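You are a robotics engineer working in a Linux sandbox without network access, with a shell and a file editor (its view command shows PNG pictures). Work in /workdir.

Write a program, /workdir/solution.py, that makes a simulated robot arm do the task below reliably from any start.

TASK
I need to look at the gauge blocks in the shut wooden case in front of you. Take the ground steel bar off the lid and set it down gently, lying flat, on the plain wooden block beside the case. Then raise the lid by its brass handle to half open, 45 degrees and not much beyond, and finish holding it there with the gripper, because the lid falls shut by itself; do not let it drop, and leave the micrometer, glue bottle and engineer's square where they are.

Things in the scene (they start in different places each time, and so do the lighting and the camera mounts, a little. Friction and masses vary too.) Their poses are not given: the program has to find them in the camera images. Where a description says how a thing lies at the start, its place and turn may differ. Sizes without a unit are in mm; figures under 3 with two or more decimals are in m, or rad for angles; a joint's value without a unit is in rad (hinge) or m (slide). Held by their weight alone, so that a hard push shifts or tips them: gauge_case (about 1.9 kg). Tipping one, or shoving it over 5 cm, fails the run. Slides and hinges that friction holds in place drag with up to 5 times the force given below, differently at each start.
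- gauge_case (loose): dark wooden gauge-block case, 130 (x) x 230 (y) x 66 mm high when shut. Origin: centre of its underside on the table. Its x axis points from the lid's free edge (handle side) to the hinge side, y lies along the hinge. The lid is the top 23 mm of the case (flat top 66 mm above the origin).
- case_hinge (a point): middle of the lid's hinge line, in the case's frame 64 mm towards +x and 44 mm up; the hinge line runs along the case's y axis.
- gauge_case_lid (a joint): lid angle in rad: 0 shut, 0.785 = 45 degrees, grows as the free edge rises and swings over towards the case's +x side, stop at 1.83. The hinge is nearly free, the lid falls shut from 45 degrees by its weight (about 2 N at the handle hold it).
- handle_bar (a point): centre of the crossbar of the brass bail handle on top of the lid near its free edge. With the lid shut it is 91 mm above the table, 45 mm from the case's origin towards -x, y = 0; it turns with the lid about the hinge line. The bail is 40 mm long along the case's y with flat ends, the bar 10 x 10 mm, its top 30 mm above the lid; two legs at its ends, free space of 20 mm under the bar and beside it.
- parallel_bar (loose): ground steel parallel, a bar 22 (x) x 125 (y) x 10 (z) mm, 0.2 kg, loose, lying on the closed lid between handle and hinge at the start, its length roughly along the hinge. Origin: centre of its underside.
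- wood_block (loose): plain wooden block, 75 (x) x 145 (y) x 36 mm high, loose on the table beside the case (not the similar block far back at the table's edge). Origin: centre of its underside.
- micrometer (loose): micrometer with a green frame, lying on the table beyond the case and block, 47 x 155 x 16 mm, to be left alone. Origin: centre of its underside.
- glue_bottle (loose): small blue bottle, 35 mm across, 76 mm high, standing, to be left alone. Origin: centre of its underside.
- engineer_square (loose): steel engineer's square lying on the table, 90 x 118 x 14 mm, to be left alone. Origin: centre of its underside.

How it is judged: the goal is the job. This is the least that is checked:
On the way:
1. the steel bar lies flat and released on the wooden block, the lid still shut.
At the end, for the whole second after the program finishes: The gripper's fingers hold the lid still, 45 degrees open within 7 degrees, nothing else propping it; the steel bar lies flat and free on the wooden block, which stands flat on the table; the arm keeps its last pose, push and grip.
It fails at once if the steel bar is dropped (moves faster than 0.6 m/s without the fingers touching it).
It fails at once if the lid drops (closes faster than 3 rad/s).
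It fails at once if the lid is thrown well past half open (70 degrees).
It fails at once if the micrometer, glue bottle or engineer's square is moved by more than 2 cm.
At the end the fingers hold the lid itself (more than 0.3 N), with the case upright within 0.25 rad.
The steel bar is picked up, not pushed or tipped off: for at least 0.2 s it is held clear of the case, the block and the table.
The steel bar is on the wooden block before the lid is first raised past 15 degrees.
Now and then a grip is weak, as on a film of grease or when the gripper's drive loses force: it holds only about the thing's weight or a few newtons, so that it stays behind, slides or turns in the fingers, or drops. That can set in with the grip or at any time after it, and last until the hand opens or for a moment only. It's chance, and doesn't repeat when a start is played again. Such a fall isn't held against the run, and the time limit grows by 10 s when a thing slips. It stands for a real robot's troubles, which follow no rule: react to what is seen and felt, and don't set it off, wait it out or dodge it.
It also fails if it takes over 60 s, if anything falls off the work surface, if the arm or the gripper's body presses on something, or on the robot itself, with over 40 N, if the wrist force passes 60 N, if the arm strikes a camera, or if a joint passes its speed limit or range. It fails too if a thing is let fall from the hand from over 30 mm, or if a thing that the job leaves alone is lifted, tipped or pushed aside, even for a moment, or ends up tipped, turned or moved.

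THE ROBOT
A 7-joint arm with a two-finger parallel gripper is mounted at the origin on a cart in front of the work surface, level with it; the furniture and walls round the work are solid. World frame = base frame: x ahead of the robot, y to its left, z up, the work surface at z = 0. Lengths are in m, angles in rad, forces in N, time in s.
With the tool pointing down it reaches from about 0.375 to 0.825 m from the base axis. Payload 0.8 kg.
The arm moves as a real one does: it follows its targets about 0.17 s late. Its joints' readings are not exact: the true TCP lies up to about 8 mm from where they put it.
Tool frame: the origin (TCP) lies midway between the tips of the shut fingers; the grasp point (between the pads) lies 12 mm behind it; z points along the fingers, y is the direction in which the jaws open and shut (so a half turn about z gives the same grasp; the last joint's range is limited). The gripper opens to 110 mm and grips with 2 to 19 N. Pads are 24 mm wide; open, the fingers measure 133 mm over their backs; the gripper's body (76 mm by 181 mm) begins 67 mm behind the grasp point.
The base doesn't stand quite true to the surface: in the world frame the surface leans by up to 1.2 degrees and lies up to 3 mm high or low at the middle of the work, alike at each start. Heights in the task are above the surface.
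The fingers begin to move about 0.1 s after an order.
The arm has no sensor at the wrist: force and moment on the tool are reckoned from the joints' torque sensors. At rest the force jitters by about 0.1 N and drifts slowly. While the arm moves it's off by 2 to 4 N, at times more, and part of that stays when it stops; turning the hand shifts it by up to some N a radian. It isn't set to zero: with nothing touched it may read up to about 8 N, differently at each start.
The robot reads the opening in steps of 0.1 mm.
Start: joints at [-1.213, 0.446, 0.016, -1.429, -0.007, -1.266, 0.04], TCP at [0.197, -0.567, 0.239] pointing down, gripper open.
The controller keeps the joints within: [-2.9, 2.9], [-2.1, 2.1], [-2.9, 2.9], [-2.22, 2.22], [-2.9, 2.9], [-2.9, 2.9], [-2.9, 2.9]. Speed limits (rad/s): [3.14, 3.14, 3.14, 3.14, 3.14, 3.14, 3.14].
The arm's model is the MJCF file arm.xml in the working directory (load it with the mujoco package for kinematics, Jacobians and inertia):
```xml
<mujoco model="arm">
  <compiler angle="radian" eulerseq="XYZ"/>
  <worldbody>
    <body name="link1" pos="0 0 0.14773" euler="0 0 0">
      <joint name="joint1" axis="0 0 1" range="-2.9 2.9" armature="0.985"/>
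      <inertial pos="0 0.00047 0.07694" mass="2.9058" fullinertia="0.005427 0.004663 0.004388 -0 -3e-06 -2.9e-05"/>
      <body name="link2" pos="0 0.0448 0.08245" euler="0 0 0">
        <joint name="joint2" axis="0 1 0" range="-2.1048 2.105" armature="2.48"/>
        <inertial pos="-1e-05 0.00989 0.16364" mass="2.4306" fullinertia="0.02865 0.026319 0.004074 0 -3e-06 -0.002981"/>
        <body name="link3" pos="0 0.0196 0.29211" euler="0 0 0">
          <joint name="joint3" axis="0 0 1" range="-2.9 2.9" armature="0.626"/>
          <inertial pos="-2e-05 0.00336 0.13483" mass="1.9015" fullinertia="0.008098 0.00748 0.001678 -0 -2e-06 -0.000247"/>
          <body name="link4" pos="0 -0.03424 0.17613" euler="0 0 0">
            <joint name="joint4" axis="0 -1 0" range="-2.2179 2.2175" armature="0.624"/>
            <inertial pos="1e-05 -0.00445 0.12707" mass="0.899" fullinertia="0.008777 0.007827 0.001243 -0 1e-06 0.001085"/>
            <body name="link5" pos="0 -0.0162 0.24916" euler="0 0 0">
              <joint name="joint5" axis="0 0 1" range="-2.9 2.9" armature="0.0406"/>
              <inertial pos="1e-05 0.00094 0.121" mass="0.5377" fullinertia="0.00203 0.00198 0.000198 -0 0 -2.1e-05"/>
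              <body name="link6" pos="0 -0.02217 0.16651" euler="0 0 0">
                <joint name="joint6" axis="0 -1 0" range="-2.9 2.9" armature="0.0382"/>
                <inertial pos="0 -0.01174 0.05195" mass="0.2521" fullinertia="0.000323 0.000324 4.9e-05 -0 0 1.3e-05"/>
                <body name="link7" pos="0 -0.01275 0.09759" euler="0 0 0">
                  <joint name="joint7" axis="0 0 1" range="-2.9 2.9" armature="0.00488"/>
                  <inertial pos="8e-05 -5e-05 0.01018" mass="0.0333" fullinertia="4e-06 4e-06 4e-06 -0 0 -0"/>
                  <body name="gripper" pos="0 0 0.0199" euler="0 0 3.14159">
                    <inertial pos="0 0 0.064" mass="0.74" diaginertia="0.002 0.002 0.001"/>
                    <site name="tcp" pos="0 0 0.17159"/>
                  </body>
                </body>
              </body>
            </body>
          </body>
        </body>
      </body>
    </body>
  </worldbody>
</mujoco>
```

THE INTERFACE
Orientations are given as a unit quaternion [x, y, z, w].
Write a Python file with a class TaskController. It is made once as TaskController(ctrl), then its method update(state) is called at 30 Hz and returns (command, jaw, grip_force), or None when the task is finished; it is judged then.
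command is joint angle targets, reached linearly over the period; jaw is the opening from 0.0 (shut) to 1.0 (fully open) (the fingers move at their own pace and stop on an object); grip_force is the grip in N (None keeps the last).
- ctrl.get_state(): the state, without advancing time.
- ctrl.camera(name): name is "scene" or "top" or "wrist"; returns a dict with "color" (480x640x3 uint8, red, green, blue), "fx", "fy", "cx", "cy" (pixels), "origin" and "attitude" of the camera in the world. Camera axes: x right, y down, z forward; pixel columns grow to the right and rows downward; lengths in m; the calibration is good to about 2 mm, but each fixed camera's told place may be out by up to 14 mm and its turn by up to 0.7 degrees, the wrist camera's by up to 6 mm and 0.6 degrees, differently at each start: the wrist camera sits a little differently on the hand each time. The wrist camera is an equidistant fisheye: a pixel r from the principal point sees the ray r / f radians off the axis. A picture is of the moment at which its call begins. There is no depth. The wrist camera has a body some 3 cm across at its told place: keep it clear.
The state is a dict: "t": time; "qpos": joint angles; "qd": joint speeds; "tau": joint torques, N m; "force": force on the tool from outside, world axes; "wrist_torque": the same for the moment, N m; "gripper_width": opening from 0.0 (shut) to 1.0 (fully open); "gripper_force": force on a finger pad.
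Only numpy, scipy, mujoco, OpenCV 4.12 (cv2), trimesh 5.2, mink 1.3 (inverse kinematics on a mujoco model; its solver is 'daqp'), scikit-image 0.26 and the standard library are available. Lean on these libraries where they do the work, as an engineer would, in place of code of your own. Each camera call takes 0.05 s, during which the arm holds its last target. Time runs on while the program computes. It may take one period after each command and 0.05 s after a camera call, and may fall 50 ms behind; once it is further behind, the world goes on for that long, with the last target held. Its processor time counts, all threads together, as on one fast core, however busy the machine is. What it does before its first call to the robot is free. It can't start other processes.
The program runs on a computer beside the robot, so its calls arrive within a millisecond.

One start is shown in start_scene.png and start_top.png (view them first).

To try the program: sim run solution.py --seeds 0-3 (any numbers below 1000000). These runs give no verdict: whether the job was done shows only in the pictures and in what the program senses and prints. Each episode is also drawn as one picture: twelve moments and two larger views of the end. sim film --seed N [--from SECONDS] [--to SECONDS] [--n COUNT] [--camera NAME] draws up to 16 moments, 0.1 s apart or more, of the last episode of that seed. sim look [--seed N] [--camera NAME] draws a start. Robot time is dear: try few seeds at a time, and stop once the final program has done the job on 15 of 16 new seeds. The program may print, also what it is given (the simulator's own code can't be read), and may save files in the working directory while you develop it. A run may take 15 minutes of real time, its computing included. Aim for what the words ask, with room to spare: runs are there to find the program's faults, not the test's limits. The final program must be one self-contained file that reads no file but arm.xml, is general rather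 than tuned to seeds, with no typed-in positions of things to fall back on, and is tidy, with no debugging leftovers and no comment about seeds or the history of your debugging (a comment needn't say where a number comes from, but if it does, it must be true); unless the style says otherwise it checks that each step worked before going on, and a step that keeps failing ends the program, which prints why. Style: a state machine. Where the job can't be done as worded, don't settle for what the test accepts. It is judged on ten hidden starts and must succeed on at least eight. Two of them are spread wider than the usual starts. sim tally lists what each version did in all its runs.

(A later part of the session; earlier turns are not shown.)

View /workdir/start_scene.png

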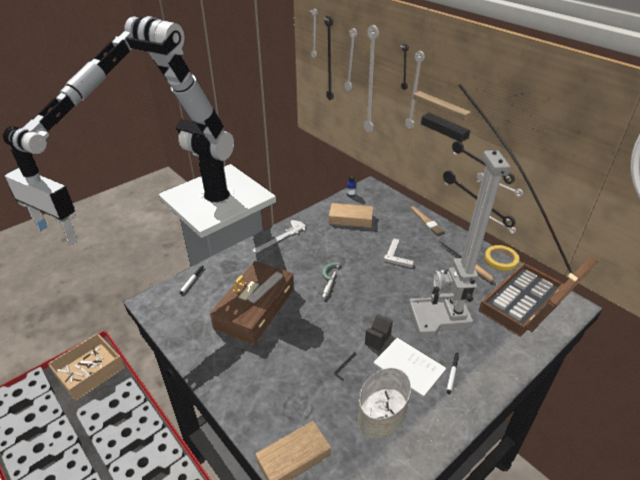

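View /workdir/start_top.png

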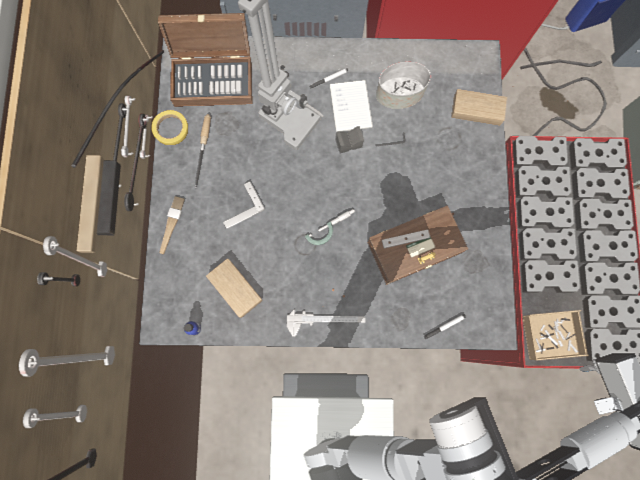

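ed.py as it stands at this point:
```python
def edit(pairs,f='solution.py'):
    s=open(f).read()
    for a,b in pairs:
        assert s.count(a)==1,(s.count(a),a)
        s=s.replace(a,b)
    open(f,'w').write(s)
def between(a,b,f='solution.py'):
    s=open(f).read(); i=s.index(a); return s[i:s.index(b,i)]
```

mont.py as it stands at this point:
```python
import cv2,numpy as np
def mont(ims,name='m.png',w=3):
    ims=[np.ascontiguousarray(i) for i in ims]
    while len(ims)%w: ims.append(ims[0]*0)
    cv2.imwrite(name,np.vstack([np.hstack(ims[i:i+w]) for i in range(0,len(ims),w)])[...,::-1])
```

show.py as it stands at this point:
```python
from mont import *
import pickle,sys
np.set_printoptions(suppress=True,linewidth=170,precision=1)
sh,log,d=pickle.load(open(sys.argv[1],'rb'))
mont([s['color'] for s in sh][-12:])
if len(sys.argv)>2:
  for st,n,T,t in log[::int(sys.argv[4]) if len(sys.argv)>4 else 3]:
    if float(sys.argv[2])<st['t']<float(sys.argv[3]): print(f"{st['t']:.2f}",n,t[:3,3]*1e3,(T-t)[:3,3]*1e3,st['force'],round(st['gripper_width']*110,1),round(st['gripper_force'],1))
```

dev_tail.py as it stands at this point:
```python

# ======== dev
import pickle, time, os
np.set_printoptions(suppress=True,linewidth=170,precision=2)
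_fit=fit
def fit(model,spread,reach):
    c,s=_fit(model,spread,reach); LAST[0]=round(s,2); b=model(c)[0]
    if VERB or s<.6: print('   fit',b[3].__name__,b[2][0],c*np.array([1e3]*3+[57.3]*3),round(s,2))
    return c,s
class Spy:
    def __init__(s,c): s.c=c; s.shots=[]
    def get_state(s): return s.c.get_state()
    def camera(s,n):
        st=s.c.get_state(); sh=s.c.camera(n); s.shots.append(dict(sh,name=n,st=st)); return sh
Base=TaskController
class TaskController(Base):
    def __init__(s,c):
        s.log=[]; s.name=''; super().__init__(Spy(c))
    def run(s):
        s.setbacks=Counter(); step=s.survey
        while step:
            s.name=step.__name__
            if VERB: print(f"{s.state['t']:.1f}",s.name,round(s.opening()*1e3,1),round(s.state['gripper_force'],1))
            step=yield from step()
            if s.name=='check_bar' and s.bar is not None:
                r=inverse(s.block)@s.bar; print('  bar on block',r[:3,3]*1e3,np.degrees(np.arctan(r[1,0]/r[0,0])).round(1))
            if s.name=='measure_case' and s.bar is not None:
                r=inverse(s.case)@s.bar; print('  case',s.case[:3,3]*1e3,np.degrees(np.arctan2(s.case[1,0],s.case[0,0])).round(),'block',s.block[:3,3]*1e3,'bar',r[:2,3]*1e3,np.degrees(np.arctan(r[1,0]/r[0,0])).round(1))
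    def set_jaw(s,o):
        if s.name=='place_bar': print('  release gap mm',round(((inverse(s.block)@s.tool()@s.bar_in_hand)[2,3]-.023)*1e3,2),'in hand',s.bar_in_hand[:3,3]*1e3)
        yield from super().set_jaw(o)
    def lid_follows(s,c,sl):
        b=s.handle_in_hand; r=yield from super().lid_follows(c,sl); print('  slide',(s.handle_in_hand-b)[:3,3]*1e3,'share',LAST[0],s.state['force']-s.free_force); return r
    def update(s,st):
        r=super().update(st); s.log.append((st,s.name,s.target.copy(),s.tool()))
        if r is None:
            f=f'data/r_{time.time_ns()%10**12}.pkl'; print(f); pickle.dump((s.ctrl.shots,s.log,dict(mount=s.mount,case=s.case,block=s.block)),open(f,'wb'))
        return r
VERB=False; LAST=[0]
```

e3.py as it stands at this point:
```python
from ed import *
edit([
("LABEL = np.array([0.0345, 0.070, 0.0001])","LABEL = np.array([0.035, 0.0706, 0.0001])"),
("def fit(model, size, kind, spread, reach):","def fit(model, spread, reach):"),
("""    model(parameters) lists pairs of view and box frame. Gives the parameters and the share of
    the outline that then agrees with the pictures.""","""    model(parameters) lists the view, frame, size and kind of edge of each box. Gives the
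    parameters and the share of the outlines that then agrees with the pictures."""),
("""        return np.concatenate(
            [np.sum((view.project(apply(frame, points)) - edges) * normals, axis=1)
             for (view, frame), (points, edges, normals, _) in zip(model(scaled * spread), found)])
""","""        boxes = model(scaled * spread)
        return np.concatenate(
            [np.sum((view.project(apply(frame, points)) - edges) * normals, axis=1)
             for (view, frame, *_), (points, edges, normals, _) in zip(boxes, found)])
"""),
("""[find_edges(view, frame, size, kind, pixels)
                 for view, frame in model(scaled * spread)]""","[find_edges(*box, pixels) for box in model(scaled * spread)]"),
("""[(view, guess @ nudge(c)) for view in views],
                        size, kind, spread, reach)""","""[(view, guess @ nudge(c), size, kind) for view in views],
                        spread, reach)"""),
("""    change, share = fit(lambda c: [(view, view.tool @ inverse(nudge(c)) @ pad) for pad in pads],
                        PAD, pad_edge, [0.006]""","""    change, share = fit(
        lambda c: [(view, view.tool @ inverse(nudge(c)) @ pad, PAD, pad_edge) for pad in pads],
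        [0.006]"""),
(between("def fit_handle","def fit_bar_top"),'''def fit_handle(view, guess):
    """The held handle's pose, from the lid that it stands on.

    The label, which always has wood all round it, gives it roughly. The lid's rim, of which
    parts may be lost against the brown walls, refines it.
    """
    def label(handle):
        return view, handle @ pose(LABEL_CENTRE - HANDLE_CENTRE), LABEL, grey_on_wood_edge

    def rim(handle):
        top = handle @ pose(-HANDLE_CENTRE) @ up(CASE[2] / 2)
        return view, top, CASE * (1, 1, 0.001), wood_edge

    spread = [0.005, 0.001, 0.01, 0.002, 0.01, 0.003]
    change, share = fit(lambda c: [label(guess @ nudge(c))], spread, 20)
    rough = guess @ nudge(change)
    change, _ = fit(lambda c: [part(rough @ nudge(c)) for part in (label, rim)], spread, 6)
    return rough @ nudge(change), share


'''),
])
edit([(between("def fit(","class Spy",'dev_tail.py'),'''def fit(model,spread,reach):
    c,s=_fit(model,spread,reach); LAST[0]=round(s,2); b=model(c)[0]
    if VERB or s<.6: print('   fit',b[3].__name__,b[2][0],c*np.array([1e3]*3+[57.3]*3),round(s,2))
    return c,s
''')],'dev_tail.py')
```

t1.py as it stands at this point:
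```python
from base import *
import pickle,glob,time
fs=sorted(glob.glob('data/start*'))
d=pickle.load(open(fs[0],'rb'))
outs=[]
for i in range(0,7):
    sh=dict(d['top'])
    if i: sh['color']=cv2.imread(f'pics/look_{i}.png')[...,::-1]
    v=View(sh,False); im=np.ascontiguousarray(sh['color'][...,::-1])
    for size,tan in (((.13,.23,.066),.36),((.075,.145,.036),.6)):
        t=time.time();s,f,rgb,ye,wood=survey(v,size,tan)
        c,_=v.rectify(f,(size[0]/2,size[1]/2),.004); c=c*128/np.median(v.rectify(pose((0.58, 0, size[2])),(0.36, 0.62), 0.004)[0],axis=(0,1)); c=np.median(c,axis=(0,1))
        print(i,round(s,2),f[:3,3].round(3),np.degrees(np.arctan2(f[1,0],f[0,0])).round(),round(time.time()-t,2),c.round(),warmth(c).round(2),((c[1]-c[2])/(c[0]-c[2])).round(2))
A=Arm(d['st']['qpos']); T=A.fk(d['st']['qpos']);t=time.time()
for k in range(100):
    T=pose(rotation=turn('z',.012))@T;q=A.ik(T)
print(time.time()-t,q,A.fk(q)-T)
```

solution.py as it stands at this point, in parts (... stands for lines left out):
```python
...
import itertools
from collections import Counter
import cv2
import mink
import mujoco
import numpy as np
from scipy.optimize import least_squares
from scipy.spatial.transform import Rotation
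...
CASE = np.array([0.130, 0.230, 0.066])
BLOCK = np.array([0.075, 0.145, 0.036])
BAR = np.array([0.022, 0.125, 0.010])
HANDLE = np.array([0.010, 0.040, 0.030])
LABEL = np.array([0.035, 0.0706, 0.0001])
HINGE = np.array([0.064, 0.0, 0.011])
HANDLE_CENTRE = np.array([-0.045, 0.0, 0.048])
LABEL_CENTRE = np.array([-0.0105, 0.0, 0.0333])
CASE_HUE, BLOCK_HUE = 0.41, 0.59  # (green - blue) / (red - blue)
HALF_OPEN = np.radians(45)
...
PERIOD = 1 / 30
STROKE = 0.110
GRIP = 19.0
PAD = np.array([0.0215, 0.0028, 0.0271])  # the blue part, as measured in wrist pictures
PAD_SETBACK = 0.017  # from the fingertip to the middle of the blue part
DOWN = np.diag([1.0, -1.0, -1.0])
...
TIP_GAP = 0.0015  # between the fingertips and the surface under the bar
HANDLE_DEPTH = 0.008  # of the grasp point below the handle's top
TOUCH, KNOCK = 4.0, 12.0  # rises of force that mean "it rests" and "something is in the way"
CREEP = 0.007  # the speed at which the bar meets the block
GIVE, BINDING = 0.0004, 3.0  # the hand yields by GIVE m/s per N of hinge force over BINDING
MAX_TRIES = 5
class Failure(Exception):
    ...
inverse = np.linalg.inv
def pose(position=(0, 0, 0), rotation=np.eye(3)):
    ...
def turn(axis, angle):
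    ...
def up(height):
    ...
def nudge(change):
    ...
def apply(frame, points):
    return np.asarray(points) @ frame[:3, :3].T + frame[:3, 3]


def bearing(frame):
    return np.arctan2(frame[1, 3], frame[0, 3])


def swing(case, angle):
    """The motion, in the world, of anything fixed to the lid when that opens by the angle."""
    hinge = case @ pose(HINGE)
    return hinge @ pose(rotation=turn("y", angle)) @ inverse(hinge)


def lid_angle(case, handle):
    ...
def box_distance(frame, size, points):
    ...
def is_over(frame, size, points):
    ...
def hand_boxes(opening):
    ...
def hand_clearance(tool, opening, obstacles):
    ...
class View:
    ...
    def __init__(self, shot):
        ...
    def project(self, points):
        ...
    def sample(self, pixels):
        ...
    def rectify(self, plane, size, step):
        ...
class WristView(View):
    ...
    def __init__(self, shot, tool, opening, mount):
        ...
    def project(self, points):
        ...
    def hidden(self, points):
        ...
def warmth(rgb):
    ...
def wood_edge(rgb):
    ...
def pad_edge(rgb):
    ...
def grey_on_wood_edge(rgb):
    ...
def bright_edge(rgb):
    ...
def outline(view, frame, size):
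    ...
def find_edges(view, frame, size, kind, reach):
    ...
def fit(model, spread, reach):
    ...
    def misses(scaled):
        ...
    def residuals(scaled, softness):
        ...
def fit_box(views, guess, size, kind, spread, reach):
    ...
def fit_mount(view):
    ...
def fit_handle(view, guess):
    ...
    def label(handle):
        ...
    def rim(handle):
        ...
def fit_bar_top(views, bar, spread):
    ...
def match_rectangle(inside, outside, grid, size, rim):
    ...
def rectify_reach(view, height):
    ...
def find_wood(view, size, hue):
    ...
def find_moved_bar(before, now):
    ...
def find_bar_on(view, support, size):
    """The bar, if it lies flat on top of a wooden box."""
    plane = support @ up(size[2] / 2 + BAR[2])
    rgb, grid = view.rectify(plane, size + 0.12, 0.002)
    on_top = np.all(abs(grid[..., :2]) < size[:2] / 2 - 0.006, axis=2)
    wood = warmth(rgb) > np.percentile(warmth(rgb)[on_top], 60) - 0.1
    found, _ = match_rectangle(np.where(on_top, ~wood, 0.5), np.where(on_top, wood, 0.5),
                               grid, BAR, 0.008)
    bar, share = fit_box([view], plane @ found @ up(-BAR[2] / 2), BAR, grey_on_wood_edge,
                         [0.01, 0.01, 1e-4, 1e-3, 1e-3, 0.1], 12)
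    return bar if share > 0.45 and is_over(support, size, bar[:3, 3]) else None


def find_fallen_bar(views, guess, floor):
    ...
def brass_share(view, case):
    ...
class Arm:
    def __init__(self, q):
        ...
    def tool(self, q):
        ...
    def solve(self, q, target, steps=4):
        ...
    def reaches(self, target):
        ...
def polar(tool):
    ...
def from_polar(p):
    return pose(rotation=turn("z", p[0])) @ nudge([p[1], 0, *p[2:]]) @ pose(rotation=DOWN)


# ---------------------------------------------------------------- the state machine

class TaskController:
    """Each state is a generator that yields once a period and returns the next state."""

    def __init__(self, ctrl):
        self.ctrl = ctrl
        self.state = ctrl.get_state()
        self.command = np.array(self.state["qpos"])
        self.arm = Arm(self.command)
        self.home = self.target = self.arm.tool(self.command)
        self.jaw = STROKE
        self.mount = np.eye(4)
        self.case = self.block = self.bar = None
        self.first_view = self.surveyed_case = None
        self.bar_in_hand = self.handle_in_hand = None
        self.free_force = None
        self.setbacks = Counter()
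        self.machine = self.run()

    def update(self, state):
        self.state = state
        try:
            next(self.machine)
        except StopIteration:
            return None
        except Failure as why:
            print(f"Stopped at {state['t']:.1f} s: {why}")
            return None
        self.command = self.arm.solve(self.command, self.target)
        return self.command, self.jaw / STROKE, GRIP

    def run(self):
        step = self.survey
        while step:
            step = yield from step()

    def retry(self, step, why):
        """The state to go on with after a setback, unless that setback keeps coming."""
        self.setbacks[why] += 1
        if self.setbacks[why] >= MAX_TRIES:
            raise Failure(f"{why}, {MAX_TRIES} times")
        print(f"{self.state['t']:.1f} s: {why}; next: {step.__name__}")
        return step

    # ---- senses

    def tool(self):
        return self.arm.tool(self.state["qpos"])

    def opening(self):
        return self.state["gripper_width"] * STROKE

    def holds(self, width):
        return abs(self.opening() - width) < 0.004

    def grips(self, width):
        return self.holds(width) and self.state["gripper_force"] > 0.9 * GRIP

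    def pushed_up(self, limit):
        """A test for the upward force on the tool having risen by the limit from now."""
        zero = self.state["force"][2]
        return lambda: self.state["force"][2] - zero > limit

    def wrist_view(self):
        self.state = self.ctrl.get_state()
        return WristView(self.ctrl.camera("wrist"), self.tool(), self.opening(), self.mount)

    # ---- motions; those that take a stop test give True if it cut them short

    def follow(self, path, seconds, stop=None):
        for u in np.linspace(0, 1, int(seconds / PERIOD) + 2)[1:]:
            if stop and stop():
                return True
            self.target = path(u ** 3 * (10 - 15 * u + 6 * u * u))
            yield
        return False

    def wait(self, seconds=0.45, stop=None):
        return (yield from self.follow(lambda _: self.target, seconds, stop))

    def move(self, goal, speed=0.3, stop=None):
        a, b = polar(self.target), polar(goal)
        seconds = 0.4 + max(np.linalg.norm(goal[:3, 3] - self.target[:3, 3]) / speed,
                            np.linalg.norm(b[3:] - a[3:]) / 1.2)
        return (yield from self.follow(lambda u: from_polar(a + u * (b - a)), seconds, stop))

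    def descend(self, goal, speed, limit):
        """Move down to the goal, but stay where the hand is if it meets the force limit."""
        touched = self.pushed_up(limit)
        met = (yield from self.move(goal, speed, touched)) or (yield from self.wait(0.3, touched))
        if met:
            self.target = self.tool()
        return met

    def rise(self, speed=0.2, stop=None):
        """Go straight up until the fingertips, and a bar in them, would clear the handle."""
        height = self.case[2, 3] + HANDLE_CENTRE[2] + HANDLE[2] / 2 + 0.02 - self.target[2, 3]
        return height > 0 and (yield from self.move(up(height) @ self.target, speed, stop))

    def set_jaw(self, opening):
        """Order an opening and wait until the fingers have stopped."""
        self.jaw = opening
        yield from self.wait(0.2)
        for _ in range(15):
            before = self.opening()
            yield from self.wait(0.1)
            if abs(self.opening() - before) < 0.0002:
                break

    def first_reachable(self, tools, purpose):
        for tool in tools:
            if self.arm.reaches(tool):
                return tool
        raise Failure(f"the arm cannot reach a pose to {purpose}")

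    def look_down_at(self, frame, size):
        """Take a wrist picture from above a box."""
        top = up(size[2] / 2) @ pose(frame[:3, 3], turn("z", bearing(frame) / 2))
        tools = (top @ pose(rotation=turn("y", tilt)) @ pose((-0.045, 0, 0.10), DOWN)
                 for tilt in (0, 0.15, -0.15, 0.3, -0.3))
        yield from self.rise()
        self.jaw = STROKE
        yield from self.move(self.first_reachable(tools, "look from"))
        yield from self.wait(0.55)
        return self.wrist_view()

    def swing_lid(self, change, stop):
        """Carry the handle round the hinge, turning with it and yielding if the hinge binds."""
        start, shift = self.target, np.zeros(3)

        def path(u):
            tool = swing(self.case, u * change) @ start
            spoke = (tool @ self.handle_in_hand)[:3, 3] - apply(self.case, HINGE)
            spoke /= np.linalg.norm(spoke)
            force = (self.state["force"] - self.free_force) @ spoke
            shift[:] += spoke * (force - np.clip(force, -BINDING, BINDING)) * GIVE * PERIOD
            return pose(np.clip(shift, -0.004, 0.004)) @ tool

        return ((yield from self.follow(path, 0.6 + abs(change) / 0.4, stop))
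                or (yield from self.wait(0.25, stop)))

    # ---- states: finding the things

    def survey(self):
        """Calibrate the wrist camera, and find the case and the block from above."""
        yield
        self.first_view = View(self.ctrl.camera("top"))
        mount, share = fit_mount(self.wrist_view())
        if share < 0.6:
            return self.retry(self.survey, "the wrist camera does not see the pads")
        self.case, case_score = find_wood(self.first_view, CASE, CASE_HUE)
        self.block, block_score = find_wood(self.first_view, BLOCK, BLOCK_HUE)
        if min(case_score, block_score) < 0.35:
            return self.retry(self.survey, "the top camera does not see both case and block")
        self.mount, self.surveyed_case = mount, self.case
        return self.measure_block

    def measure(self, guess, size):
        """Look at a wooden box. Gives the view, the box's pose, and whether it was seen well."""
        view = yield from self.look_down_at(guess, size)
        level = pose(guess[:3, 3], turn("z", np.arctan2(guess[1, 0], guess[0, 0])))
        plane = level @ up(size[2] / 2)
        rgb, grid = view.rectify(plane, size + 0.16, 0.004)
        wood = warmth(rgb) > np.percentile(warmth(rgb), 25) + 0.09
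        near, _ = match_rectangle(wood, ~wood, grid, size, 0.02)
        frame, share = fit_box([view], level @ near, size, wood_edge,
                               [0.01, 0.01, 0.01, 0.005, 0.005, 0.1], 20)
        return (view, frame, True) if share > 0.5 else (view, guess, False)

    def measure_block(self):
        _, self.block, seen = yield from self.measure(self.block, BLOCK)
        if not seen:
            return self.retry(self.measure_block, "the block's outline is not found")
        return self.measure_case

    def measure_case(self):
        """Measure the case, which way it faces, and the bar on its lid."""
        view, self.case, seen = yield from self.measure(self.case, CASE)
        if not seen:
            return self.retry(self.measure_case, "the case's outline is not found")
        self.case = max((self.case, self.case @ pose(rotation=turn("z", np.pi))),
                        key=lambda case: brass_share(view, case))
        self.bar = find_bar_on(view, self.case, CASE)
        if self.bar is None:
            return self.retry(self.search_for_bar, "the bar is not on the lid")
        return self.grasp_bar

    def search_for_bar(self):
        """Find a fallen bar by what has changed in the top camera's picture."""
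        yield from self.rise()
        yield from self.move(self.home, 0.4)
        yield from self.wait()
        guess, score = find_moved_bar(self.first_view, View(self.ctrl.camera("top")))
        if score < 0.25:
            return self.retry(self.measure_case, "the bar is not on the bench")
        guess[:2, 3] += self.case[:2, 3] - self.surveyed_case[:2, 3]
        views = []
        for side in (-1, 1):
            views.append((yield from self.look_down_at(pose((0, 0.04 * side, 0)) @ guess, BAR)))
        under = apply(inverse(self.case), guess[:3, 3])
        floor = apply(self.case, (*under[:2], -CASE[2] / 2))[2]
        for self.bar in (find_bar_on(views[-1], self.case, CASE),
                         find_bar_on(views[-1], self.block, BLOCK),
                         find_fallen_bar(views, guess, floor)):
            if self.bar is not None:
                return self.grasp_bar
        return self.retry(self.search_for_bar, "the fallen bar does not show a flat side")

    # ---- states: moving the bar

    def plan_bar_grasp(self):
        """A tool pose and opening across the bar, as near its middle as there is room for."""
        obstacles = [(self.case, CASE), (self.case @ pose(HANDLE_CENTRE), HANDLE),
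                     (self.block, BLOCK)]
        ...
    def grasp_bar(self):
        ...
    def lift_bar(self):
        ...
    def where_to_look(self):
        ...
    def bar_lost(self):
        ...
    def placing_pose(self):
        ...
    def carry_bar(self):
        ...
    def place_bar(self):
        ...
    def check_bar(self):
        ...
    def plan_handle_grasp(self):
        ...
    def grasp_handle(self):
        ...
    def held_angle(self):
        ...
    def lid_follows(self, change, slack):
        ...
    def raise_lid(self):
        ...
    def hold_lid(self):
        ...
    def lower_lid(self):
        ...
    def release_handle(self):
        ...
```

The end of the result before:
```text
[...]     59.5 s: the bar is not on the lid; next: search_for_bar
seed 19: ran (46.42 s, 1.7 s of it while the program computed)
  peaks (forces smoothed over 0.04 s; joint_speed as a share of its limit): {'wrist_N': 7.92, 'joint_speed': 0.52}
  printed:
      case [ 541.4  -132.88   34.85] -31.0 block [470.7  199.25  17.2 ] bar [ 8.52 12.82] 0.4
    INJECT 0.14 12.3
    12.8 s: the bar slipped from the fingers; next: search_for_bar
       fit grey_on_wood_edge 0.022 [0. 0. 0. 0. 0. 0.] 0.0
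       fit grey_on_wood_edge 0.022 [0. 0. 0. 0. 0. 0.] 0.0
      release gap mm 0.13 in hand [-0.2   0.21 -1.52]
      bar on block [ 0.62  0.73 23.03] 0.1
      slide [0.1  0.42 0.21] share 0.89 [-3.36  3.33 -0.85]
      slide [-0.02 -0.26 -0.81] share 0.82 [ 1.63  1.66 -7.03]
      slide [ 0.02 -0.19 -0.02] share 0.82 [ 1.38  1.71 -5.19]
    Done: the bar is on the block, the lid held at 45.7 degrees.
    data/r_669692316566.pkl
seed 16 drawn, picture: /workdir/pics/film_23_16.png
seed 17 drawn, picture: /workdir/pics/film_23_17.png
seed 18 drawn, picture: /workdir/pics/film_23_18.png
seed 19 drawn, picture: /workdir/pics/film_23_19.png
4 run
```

```bash
cd /workdir; python -c "
import cv2,numpy as np
cv2.imwrite('m.png',np.vstack([cv2.imread(f'pics/film_23_{i}.png')[675:] for i in (16,18)]+[cv2.imread('pics/film_23_19.png')[:675]]))"
```

View /workdir/m.png

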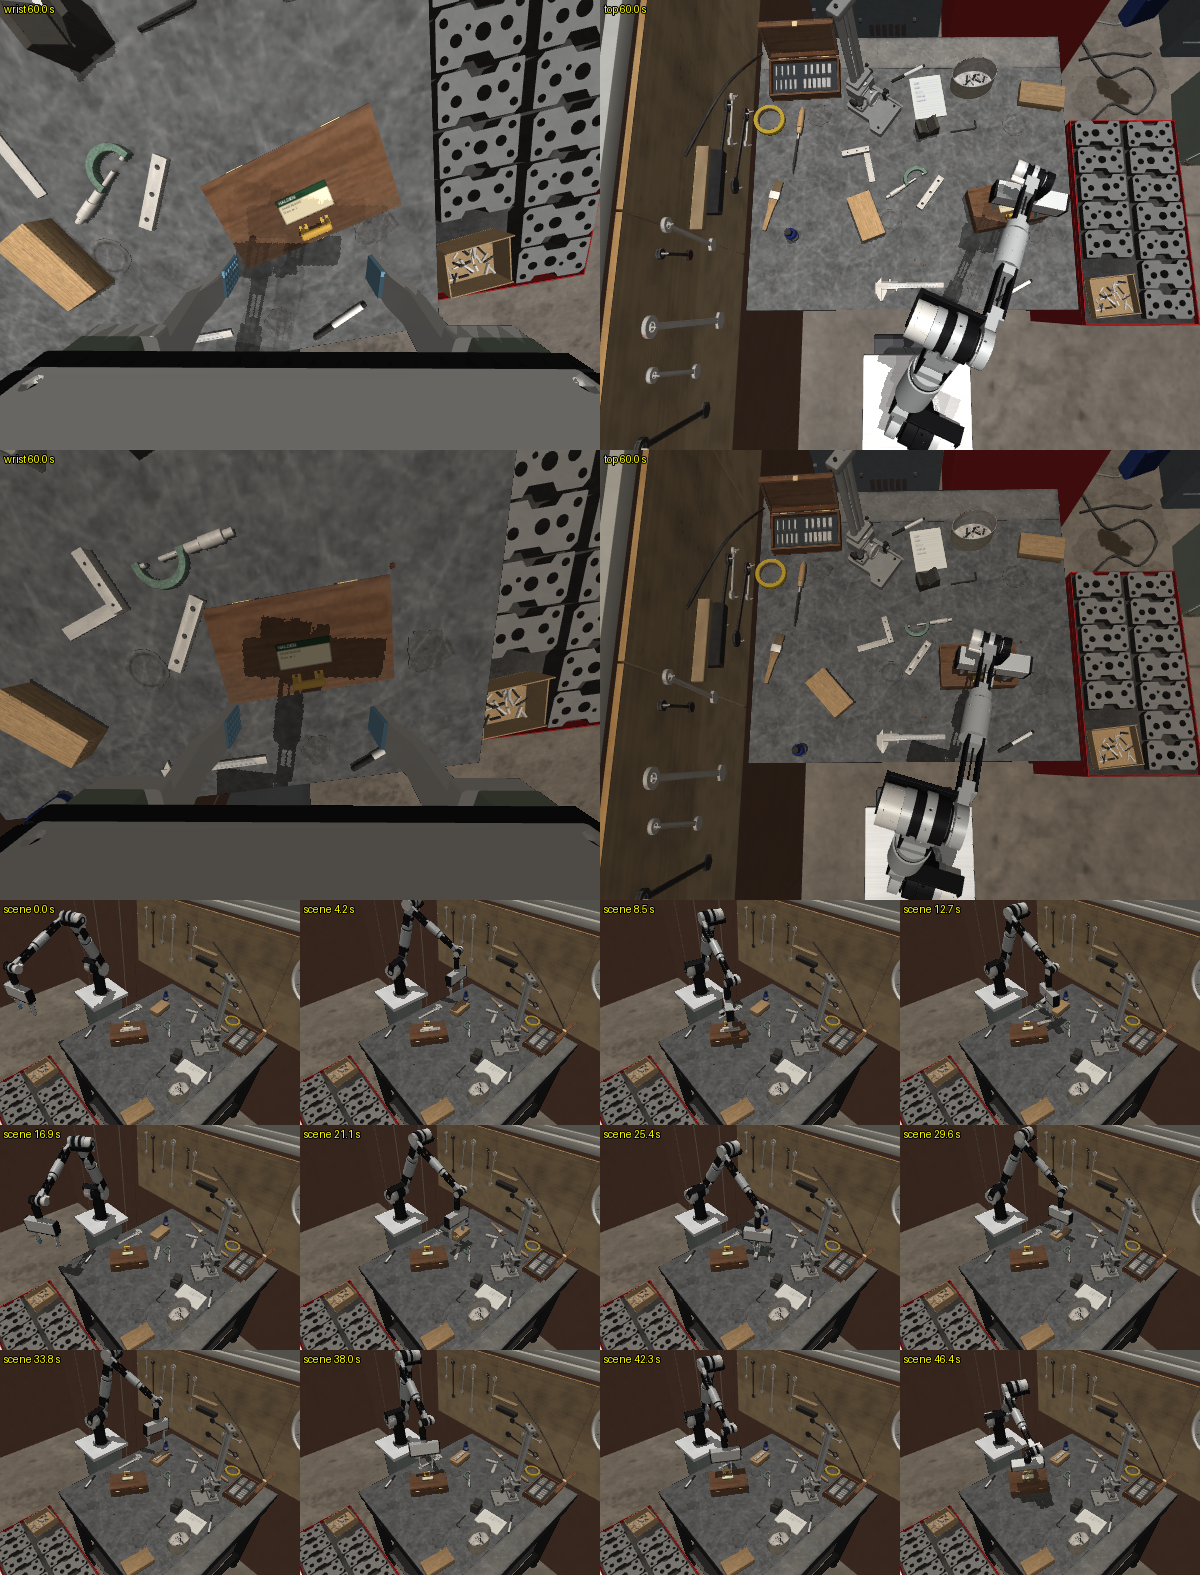

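```bash
cd /workdir; cat > e5.py <<'E'
from ed import *
edit([
("""    wood = warmth(rgb) > np.percentile(warmth(rgb)[on_top], 60) - 0.1
""","""    grey_below = np.percentile(warmth(rgb)[on_top], 60) - 0.1
    wood = warmth(rgb) > grey_below
"""),
("""    return bar if share > 0.45 and is_over(support, size, bar[:3, 3]) else None
""","""    face, _ = view.rectify(bar @ up(BAR[2] / 2), BAR - 0.003, 0.001)
    is_bar = share > 0.45 and np.mean(warmth(face) < grey_below) > 0.85  # the label is too short
    return bar if is_bar and is_over(support, size, bar[:3, 3]) else None
"""),
(between("        under = apply(inverse(self.case)","    # ---- states: moving"),'''        self.bar = None
        for support, size in ((self.case, CASE), (self.block, BLOCK)):
            if is_over(support, size, guess[:3, 3]):
                self.bar = find_bar_on(views[-1], support, size)
        if self.bar is None:
            x, y, _ = apply(inverse(self.case), guess[:3, 3])
            self.bar = find_fallen_bar(views, guess, apply(self.case, (x, y, -CASE[2] / 2))[2])
        if self.bar is None:
            return self.retry(self.search_for_bar, "the fallen bar does not show a flat side")
        return self.grasp_bar

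'''),
])
edit([("        if r is None:","        if r is None or (st['t']>59 and not hasattr(s,'dumped')):\n            s.dumped=1"),
("            if s.name=='measure_case'","            if s.name=='search_for_bar' and s.bar is not None: print('  fallen',s.bar[:3,3]*1e3,'slope',np.degrees(np.arcsin(s.bar[2,:2])))\n            if s.name=='measure_case'")],'dev_tail.py')
E
python e5.py; cat > drop_tail.py <<'E'
Dev=TaskController
class TaskController(Dev):
    n=0; m=0
    def update(s,st):
        r=super().update(st)
        if not r or s.case is None: return r
        k=int(np.argmin(abs(np.array([-275.8,263.9,-180.6,-132.9])-s.case[1,3]*1e3)))
        if s.name=='carry_bar' and s.n<5 and k!=1:
            a=np.linalg.norm((s.tool()-s.case)[:2,3]); b=np.linalg.norm((s.tool()-s.block)[:2,3])
            if a/(a+b)>[.62,0,.18,.6][k]:
                if s.n==0: print('INJECT',round(st['t'],1))
                s.n+=1; return r[0],.25,r[2]
        if s.name=='raise_lid' and s.m<5 and k in(1,2) and s.held_angle()>.5:
            if s.m==0: print('INJECT lid',round(st['t'],1)); s.m=1
        if 0<s.m<7:
            s.m+=1; return (r[0],.45,r[2]) if k==1 else (r[0],r[1],5.)
        return r
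E
cat solution.py dev_tail.py drop_tail.py > dev.py; sim run dev.py --seeds 16-19
```

```text
seed 16: ran (23.29 s, 1.04 s of it while the program computed)
  peaks (forces smoothed over 0.04 s; joint_speed as a share of its limit): {'wrist_N': 2.46, 'joint_speed': 0.49}
  printed:
      case [ 603.84 -275.81   34.65] 12.0 block [566.17 159.58  16.14] bar [ 27.98 -18.96] -8.0
    INJECT 13.4
    13.9 s: the bar slipped from the fingers; next: search_for_bar
      fallen [593.66 117.97   5.09] slope [-0.84 -0.56]
    Stopped at 21.8 s: the hand has no room to grasp the bar
    data/r_808804756994.pkl
seed 17: ran (40.63 s, 1.06 s of it while the program computed)
  peaks (forces smoothed over 0.04 s; joint_speed as a share of its limit): {'wrist_N': 8.11, 'joint_speed': 0.55}
  printed:
      case [509.24 263.95  31.32] 11.0 block [ 466.12 -285.1    21.98] bar [ 16.32 -14.62] -9.5
      release gap mm 0.17 in hand [-0.05  0.05 -3.27]
      bar on block [ 0.11 -0.27 23.02] 0.1
      slide [ 1.13  0.23 -0.93] share 1.0 [-5.25  0.14  2.27]
    INJECT lid 29.5
      slide [0. 0. 0.] share 1.0 [ 1.35 -0.    1.11]
    29.7 s: the grip on the handle gave way; next: lower_lid
      slide [ 1.16  0.23 -0.94] share 1.0 [-4.61 -0.24  1.9 ]
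      slide [ 0.01 -0.15 -0.48] share 0.83 [-0.19  1.58 -2.01]
      slide [ 0.12 -0.12 -0.02] share 0.83 [ 2.33  2.6  -5.41]
    Done: the bar is on the block, the lid held at 45.7 degrees.
    data/r_818718137964.pkl
seed 18: ran (56.75 s, 1.37 s of it while the program computed)
  peaks (forces smoothed over 0.04 s; joint_speed as a share of its limit): {'wrist_N': 9.93, 'joint_speed': 0.48}
  printed:
      case [ 570.51 -180.6    34.74] 1.0 block [489.54 274.62  16.73] bar [ 11.29 -38.07] 4.4
    INJECT 13.3
    13.8 s: the bar slipped from the fingers; next: search_for_bar
      fallen [604.13   0.88   5.33] slope [-1.12  0.32]
      release gap mm 0.0 in hand [ 0.24  0.09 -2.55]
      bar on block [-0.33  0.35 23.04] -0.1
      slide [ 0.6   0.07 -1.58] share 0.99 [-2.98 -0.56 -1.8 ]
    INJECT lid 43.0
      slide [0. 0. 0.] share 0.99 [-5.33  1.03  0.49]
    43.0 s: the grip on the handle gave way; next: lower_lid
      slide [ 0.54  0.07 -1.5 ] share 0.99 [-3.27 -0.13 -1.6 ]
      slide [-0.05 -0.15  0.53] share 0.79 [-1.04 -1.52 -8.64]
      slide [ 0.04  0.02 -0.06] share 0.81 [-1.96  0.09 -7.49]
    Done: the bar is on the block, the lid held at 45.5 degrees.
    data/r_828017717589.pkl
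seed 19: ran (49.03 s, 1.53 s of it while the program computed)
  peaks (forces smoothed over 0.04 s; joint_speed as a share of its limit): {'wrist_N': 6.44, 'joint_speed': 0.52}
  printed:
      case [ 541.4  -132.88   34.83] -31.0 block [470.7  199.25  17.2 ] bar [ 8.53 12.81] 0.4
    INJECT 12.8
    13.3 s: the bar slipped from the fingers; next: check_bar
       fit grey_on_wood_edge 0.022 [ 4.48 -0.39  0.   -0.    0.   -5.52] 0.31
    16.0 s: the bar does not lie flat on the block; next: search_for_bar
      fallen [514.6  154.28  41.68] slope [-0.95 -0.54]
      release gap mm 0.96 in hand [-0.5   0.03 -2.93]
      bar on block [ 0.91  0.09 23.02] 0.0
      slide [0.15 0.42 0.12] share 0.9 [-3.46  0.22  0.9 ]
      slide [-0.04 -0.28 -0.82] share 0.82 [ 2.68  0.88 -4.3 ]
      slide [ 0.03 -0.15  0.02] share 0.82 [ 2.71  0.69 -4.65]
    Done: the bar is on the block, the lid held at 45.8 degrees.
    data/r_828021174269.pkl
seed 16 drawn, picture: /workdir/pics/film_27_16.png
seed 17 drawn, picture: /workdir/pics/film_27_17.png
seed 18 drawn, picture: /workdir/pics/film_27_18.png
seed 19 drawn, picture: /workdir/pics/film_27_19.png
4 run
```

```bash
cd /workdir; python -c "
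from mont import *
import pickle
L=lambda f:pickle.load(open(f'data/r_{f}.pkl','rb'))[0]
a,b=L(808804756994),L(828021174269)
mont([s['color'] for s in (a[-1],b[4])],w=2)"; cp m.png m2.png; python show.py data/r_828017717589.pkl 42.5 47 6;python show.py data/r_828017717589.pkl 53 57 6
```

View /workdir/m2.png

```text
42.64 raise_lid [ 544.1 -180.4  109.4] [ 7.2 -0.6  8.8] [-5.1 -2.4 -0.9] 39.9 19.0
42.84 raise_lid [ 551.5 -180.3  118.2] [ 8.1 -0.5  8.6] [-5.4 -2.9  0.5] 39.9 19.0
43.04 lower_lid [ 560.5 -180.1  126.9] [ 4.7 -0.5  4.8] [-4.2 -1.   0.9] 40.0 5.0
43.24 lower_lid [ 566.5 -180.1  131.5] [-2.3 -0.6 -0.4] [-4.1 -3.3  3.1] 39.9 19.0
43.44 lower_lid [ 566.4 -180.2  131.3] [-5.5 -0.6 -2.8] [-5.7 -1.6  7.1] 39.9 19.0
43.64 lower_lid [ 563.7 -180.7  128.3] [-8.5 -0.1 -5. ] [-4.6 -3.5  4.7] 39.9 19.0
43.84 lower_lid [ 558.1 -180.8  123.2] [-9.9 -0.2 -7.4] [-6.3 -4.   4.4] 39.9 19.0
44.04 lower_lid [ 551.3 -181.   115.7] [-9.8 -0.2 -8.8] [-4.2 -0.8  3.6] 39.9 19.0
44.24 lower_lid [ 544.4 -181.2  106.9] [-8.2 -0.1 -8.8] [-2.7 -0.   2.7] 39.9 19.0
44.44 lower_lid [ 539.  -181.4   98.3] [-6.2  0.1 -7. ] [-5.1  0.4  3.1] 39.9 19.0
44.64 lower_lid [ 535.4 -181.6   91.6] [-4.4  0.2 -4.2] [-3.4  0.3  0.9] 39.9 19.0
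44.84 lower_lid [ 533.7 -181.7   87.8] [-3.1  0.3 -1.6] [-2.3  0.2  1. ] 39.9 19.0
45.04 lower_lid [ 533.3 -181.7   86.9] [-2.7  0.3 -0.7] [ 2.1 -1.1 -1.7] 39.9 19.0
45.24 release_handle [ 532.2 -181.8   86.7] [-1.6  0.4 -0.5] [ 3.1 -1.5 -1.8] 39.9 19.0
45.44 release_handle [ 529.7 -182.8   86.2] [0.9 1.4 0. ] [-1.2 -2.5  0.1] 53.1 0.0
45.64 release_handle [ 530.  -182.2   86.2] [0.6 0.8 0. ] [-0.6 -2.8 -0.4] 59.9 0.0
45.84 grasp_handle [ 530.3 -181.6   86.2] [0.3 0.2 0.1] [-1.1 -2.9 -0.8] 60.0 0.0
46.04 grasp_handle [ 530.  -181.3   86.6] [ 0.6 -0.2 10.3] [-0.3 -3.6 -0.6] 60.0 0.0
46.24 grasp_handle [ 526.7 -180.    96. ] [ 3.8 -1.5 19. ] [-0.2 -2.8 -0.1] 60.0 0.0
46.44 grasp_handle [ 530.2 -180.9  113.8] [ 0.3 -0.4  4.4] [-0.7 -2.6 -0.7] 60.0 0.0
46.64 grasp_handle [ 529.4 -180.5  118.9] [-0.4  1.8 16.6] [-0.2 -4.1 -0.8] 73.2 0.0
46.84 grasp_handle [ 527.7 -177.9  138.6] [-1.1  3.3 23.3] [ 0.5 -2.9 -0.4] 101.3 0.0
53.02 raise_lid [ 548.3 -180.4  115.4] [ 8.  -0.6  8.9] [-4.8 -2.6 -0.8] 39.9 19.0
53.22 raise_lid [ 556.6 -180.3  124. ] [ 8.3 -0.5  8. ] [-4.5 -2.3 -0.3] 39.9 19.0
53.42 raise_lid [ 565.3 -180.2  131.4] [ 7.4 -0.5  6.3] [-3.9 -4.6 -2. ] 39.9 19.0
53.62 raise_lid [ 573.3 -180.2  136.9] [ 5.2 -0.4  4.4] [-5.8 -3.4 -1.3] 39.9 19.0
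53.82 raise_lid [ 579.3 -180.2  140.4] [ 2.4 -0.3  2.7] [-3.8 -5.6 -0.3] 39.9 19.0
54.02 raise_lid [ 582.4 -180.2  142.1] [ 0.2 -0.3  1.5] [-3.3 -4.4 -1.6] 39.9 19.0
54.22 raise_lid [ 583.2 -180.2  142.5] [-0.6 -0.2  1. ] [-2.7 -4.4 -4.9] 39.9 19.0
54.47 hold_lid [ 583.2 -180.2  142.6] [-0.6 -0.2  0.9] [-1.  -5.  -8.1] 39.9 19.0
54.67 hold_lid [ 582.8 -180.1  142.7] [-0.1 -0.4  0.5] [-0.8 -4.7 -8.7] 39.9 19.0
54.87 hold_lid [ 582.9 -180.   142.7] [ 0.1 -0.4  0.1] [-0.6 -4.3 -8.8] 39.9 19.0
55.07 hold_lid [ 582.9 -180.   142.7] [ 0.1 -0.4 -0.3] [-1.  -4.3 -8.2] 39.9 19.0
55.27 hold_lid [ 583.  -180.1  142.8] [ 0.1 -0.4 -0.3] [-1.6 -3.6 -7.5] 39.9 19.0
```

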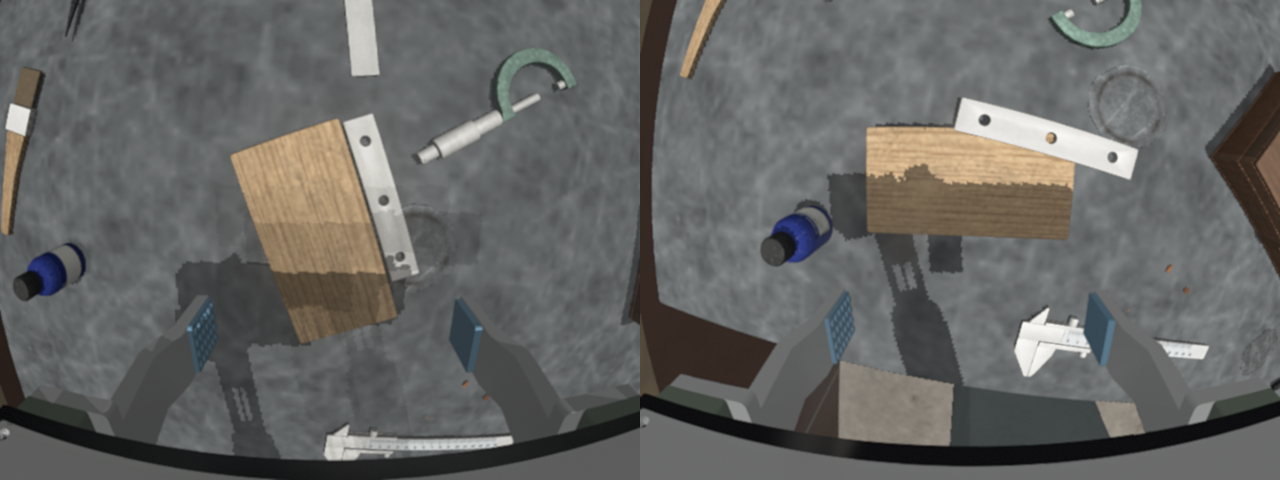

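```bash
cd /workdir; cat > e6.py <<'E'
from ed import *
edit([
('''        """Take a wrist picture from above a box."""
        top = up(size[2] / 2) @ pose(frame[:3, 3], turn("z", bearing(frame) / 2))
''','''        """Take a wrist picture from above a box, turned so that its length fits in."""
        skew = (heading(frame) - bearing(frame) + np.pi / 2) % np.pi - np.pi / 2
        top = up(size[2] / 2) @ pose(frame[:3, 3], turn("z", bearing(frame) + skew / 2))
'''),
("def swing(case",'''def heading(frame):
    return np.arctan2(frame[1, 0], frame[0, 0])


def swing(case'''),
("np.arctan2(guess[1, 0], guess[0, 0])","heading(guess)"),
])
E
python e6.py; cat > t9.py <<'E'
from solution import *
class C:
    def get_state(s): return dict(qpos=np.array([-1.213,.446,.016,-1.429,-.007,-1.266,.04]))
T=TaskController(C()); T.block=pose((0,2,0))
for y in (0,.25):
  for x in (.38,.41,.44,.47,.55,.66,.7,.74,.78):
    row=[]
    for yaw in (-130,-90,-60,-30,0,30,60,90,130):
        T.case=pose((x,y,.033),turn('z',np.radians(yaw))); T.bar=T.case@pose((.02,0,.038))
        try: g=T.plan_handle_grasp(); a=f"{np.degrees(np.arcsin(-g[2,0])):4.0f}"
        except Failure: a='   H'
        try: T.plan_bar_grasp(); a+=' '
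        except Failure: a+='B'
        row.append(a)
    print(x,y,*row)
E
python t9.py; for s in $(seq 100 123); do sim look --seed $s --camera top; done > looks.txt; cat > t10.py <<'E'
from solution import *
from mont import *
import pickle,glob
d=pickle.load(open(sorted(glob.glob('data/start*'))[0],'rb'));ims=[]
for l in open('looks.txt'):
    sh=dict(d['top']); im=sh['color']=cv2.imread(l.split()[-1])[...,::-1].copy(); v=View(sh)
    o=[]
    for size,h in ((CASE,CASE_HUE),(BLOCK,BLOCK_HUE)):
        f,s=find_wood(v,size,h); o.append(round(float(s),2))
        cv2.polylines(im,[np.int32(v.project(apply(f,np.array([(1,1,1),(1,-1,1),(-1,-1,1),(-1,1,1)])*size/2)))],True,(255,0,0))
    print(o,end=' '); ims.append(im[130:360,130:530])
mont(ims,w=4)
E
python t10.py
```

View /workdir/m.png

```text
0.38 0    HB  -22    15    15    15    15    22   -15     HB
0.41 0    H   -15     8     8     8     8     8   -15     H 
0.44 0  -30   -15    -8    -0     8    -0   -15   -15     H 
0.47 0  -15   -15   -15    -8    -0    -8   -15   -15    -8 
0.55 0  -15   -15   -15   -15   -15   -15   -15   -15   -15 
0.66 0  -15   -15   -15   -15   -15   -15   -15   -15   -15 
0.7 0  -15   -15   -15   -22   -22   -22   -15   -15   -15 
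0.74 0  -15   -15   -15   -30     H   -30   -15   -15   -15 
0.78 0   -8   -15   -30     H     H     H   -30   -15    -8 
0.38 0.25    H   -15   -15   -15    -0    -0    -0   -15   -15 
0.41 0.25    H   -15   -15   -15    -8    -8    -8   -15   -15 
0.44 0.25    H   -15   -15   -15   -15    -8   -15   -15   -15 
0.47 0.25    H   -15   -15   -15   -15   -15   -15   -15   -15 
0.55 0.25    H   -15   -15   -15   -15   -15   -15   -15   -15 
0.66 0.25   -0   -15   -15   -15   -22   -30   -15   -15   -15 
0.7 0.25   -8   -15   -15   -22     H     H   -30   -15   -15 
0.74 0.25   -0   -15   -15     H     H     H     H   -22   -15 
0.78 0.25    8    -0     H     H     H     H     H     H    -0 
[0.75, 0.97] [0.73, 0.96] [0.72, 0.96] [0.75, 0.97] [0.7, 0.94] [0.74, 0.95] [0.75, 0.96] [0.72, 0.95] [0.72, 0.97] [0.71, 0.95] [0.76, 0.96] [0.74, 0.97] [0.76, 0.96] [0.76, 0.95] [0.74, 0.97] [0.72, 0.97] [0.7, 0.97] [0.76, 0.95] [0.73, 0.96] [0.71, 0.97] [0.74, 0.95] [0.73, 0.94] [0.69, 0.96] [0.77, 0.95]
```

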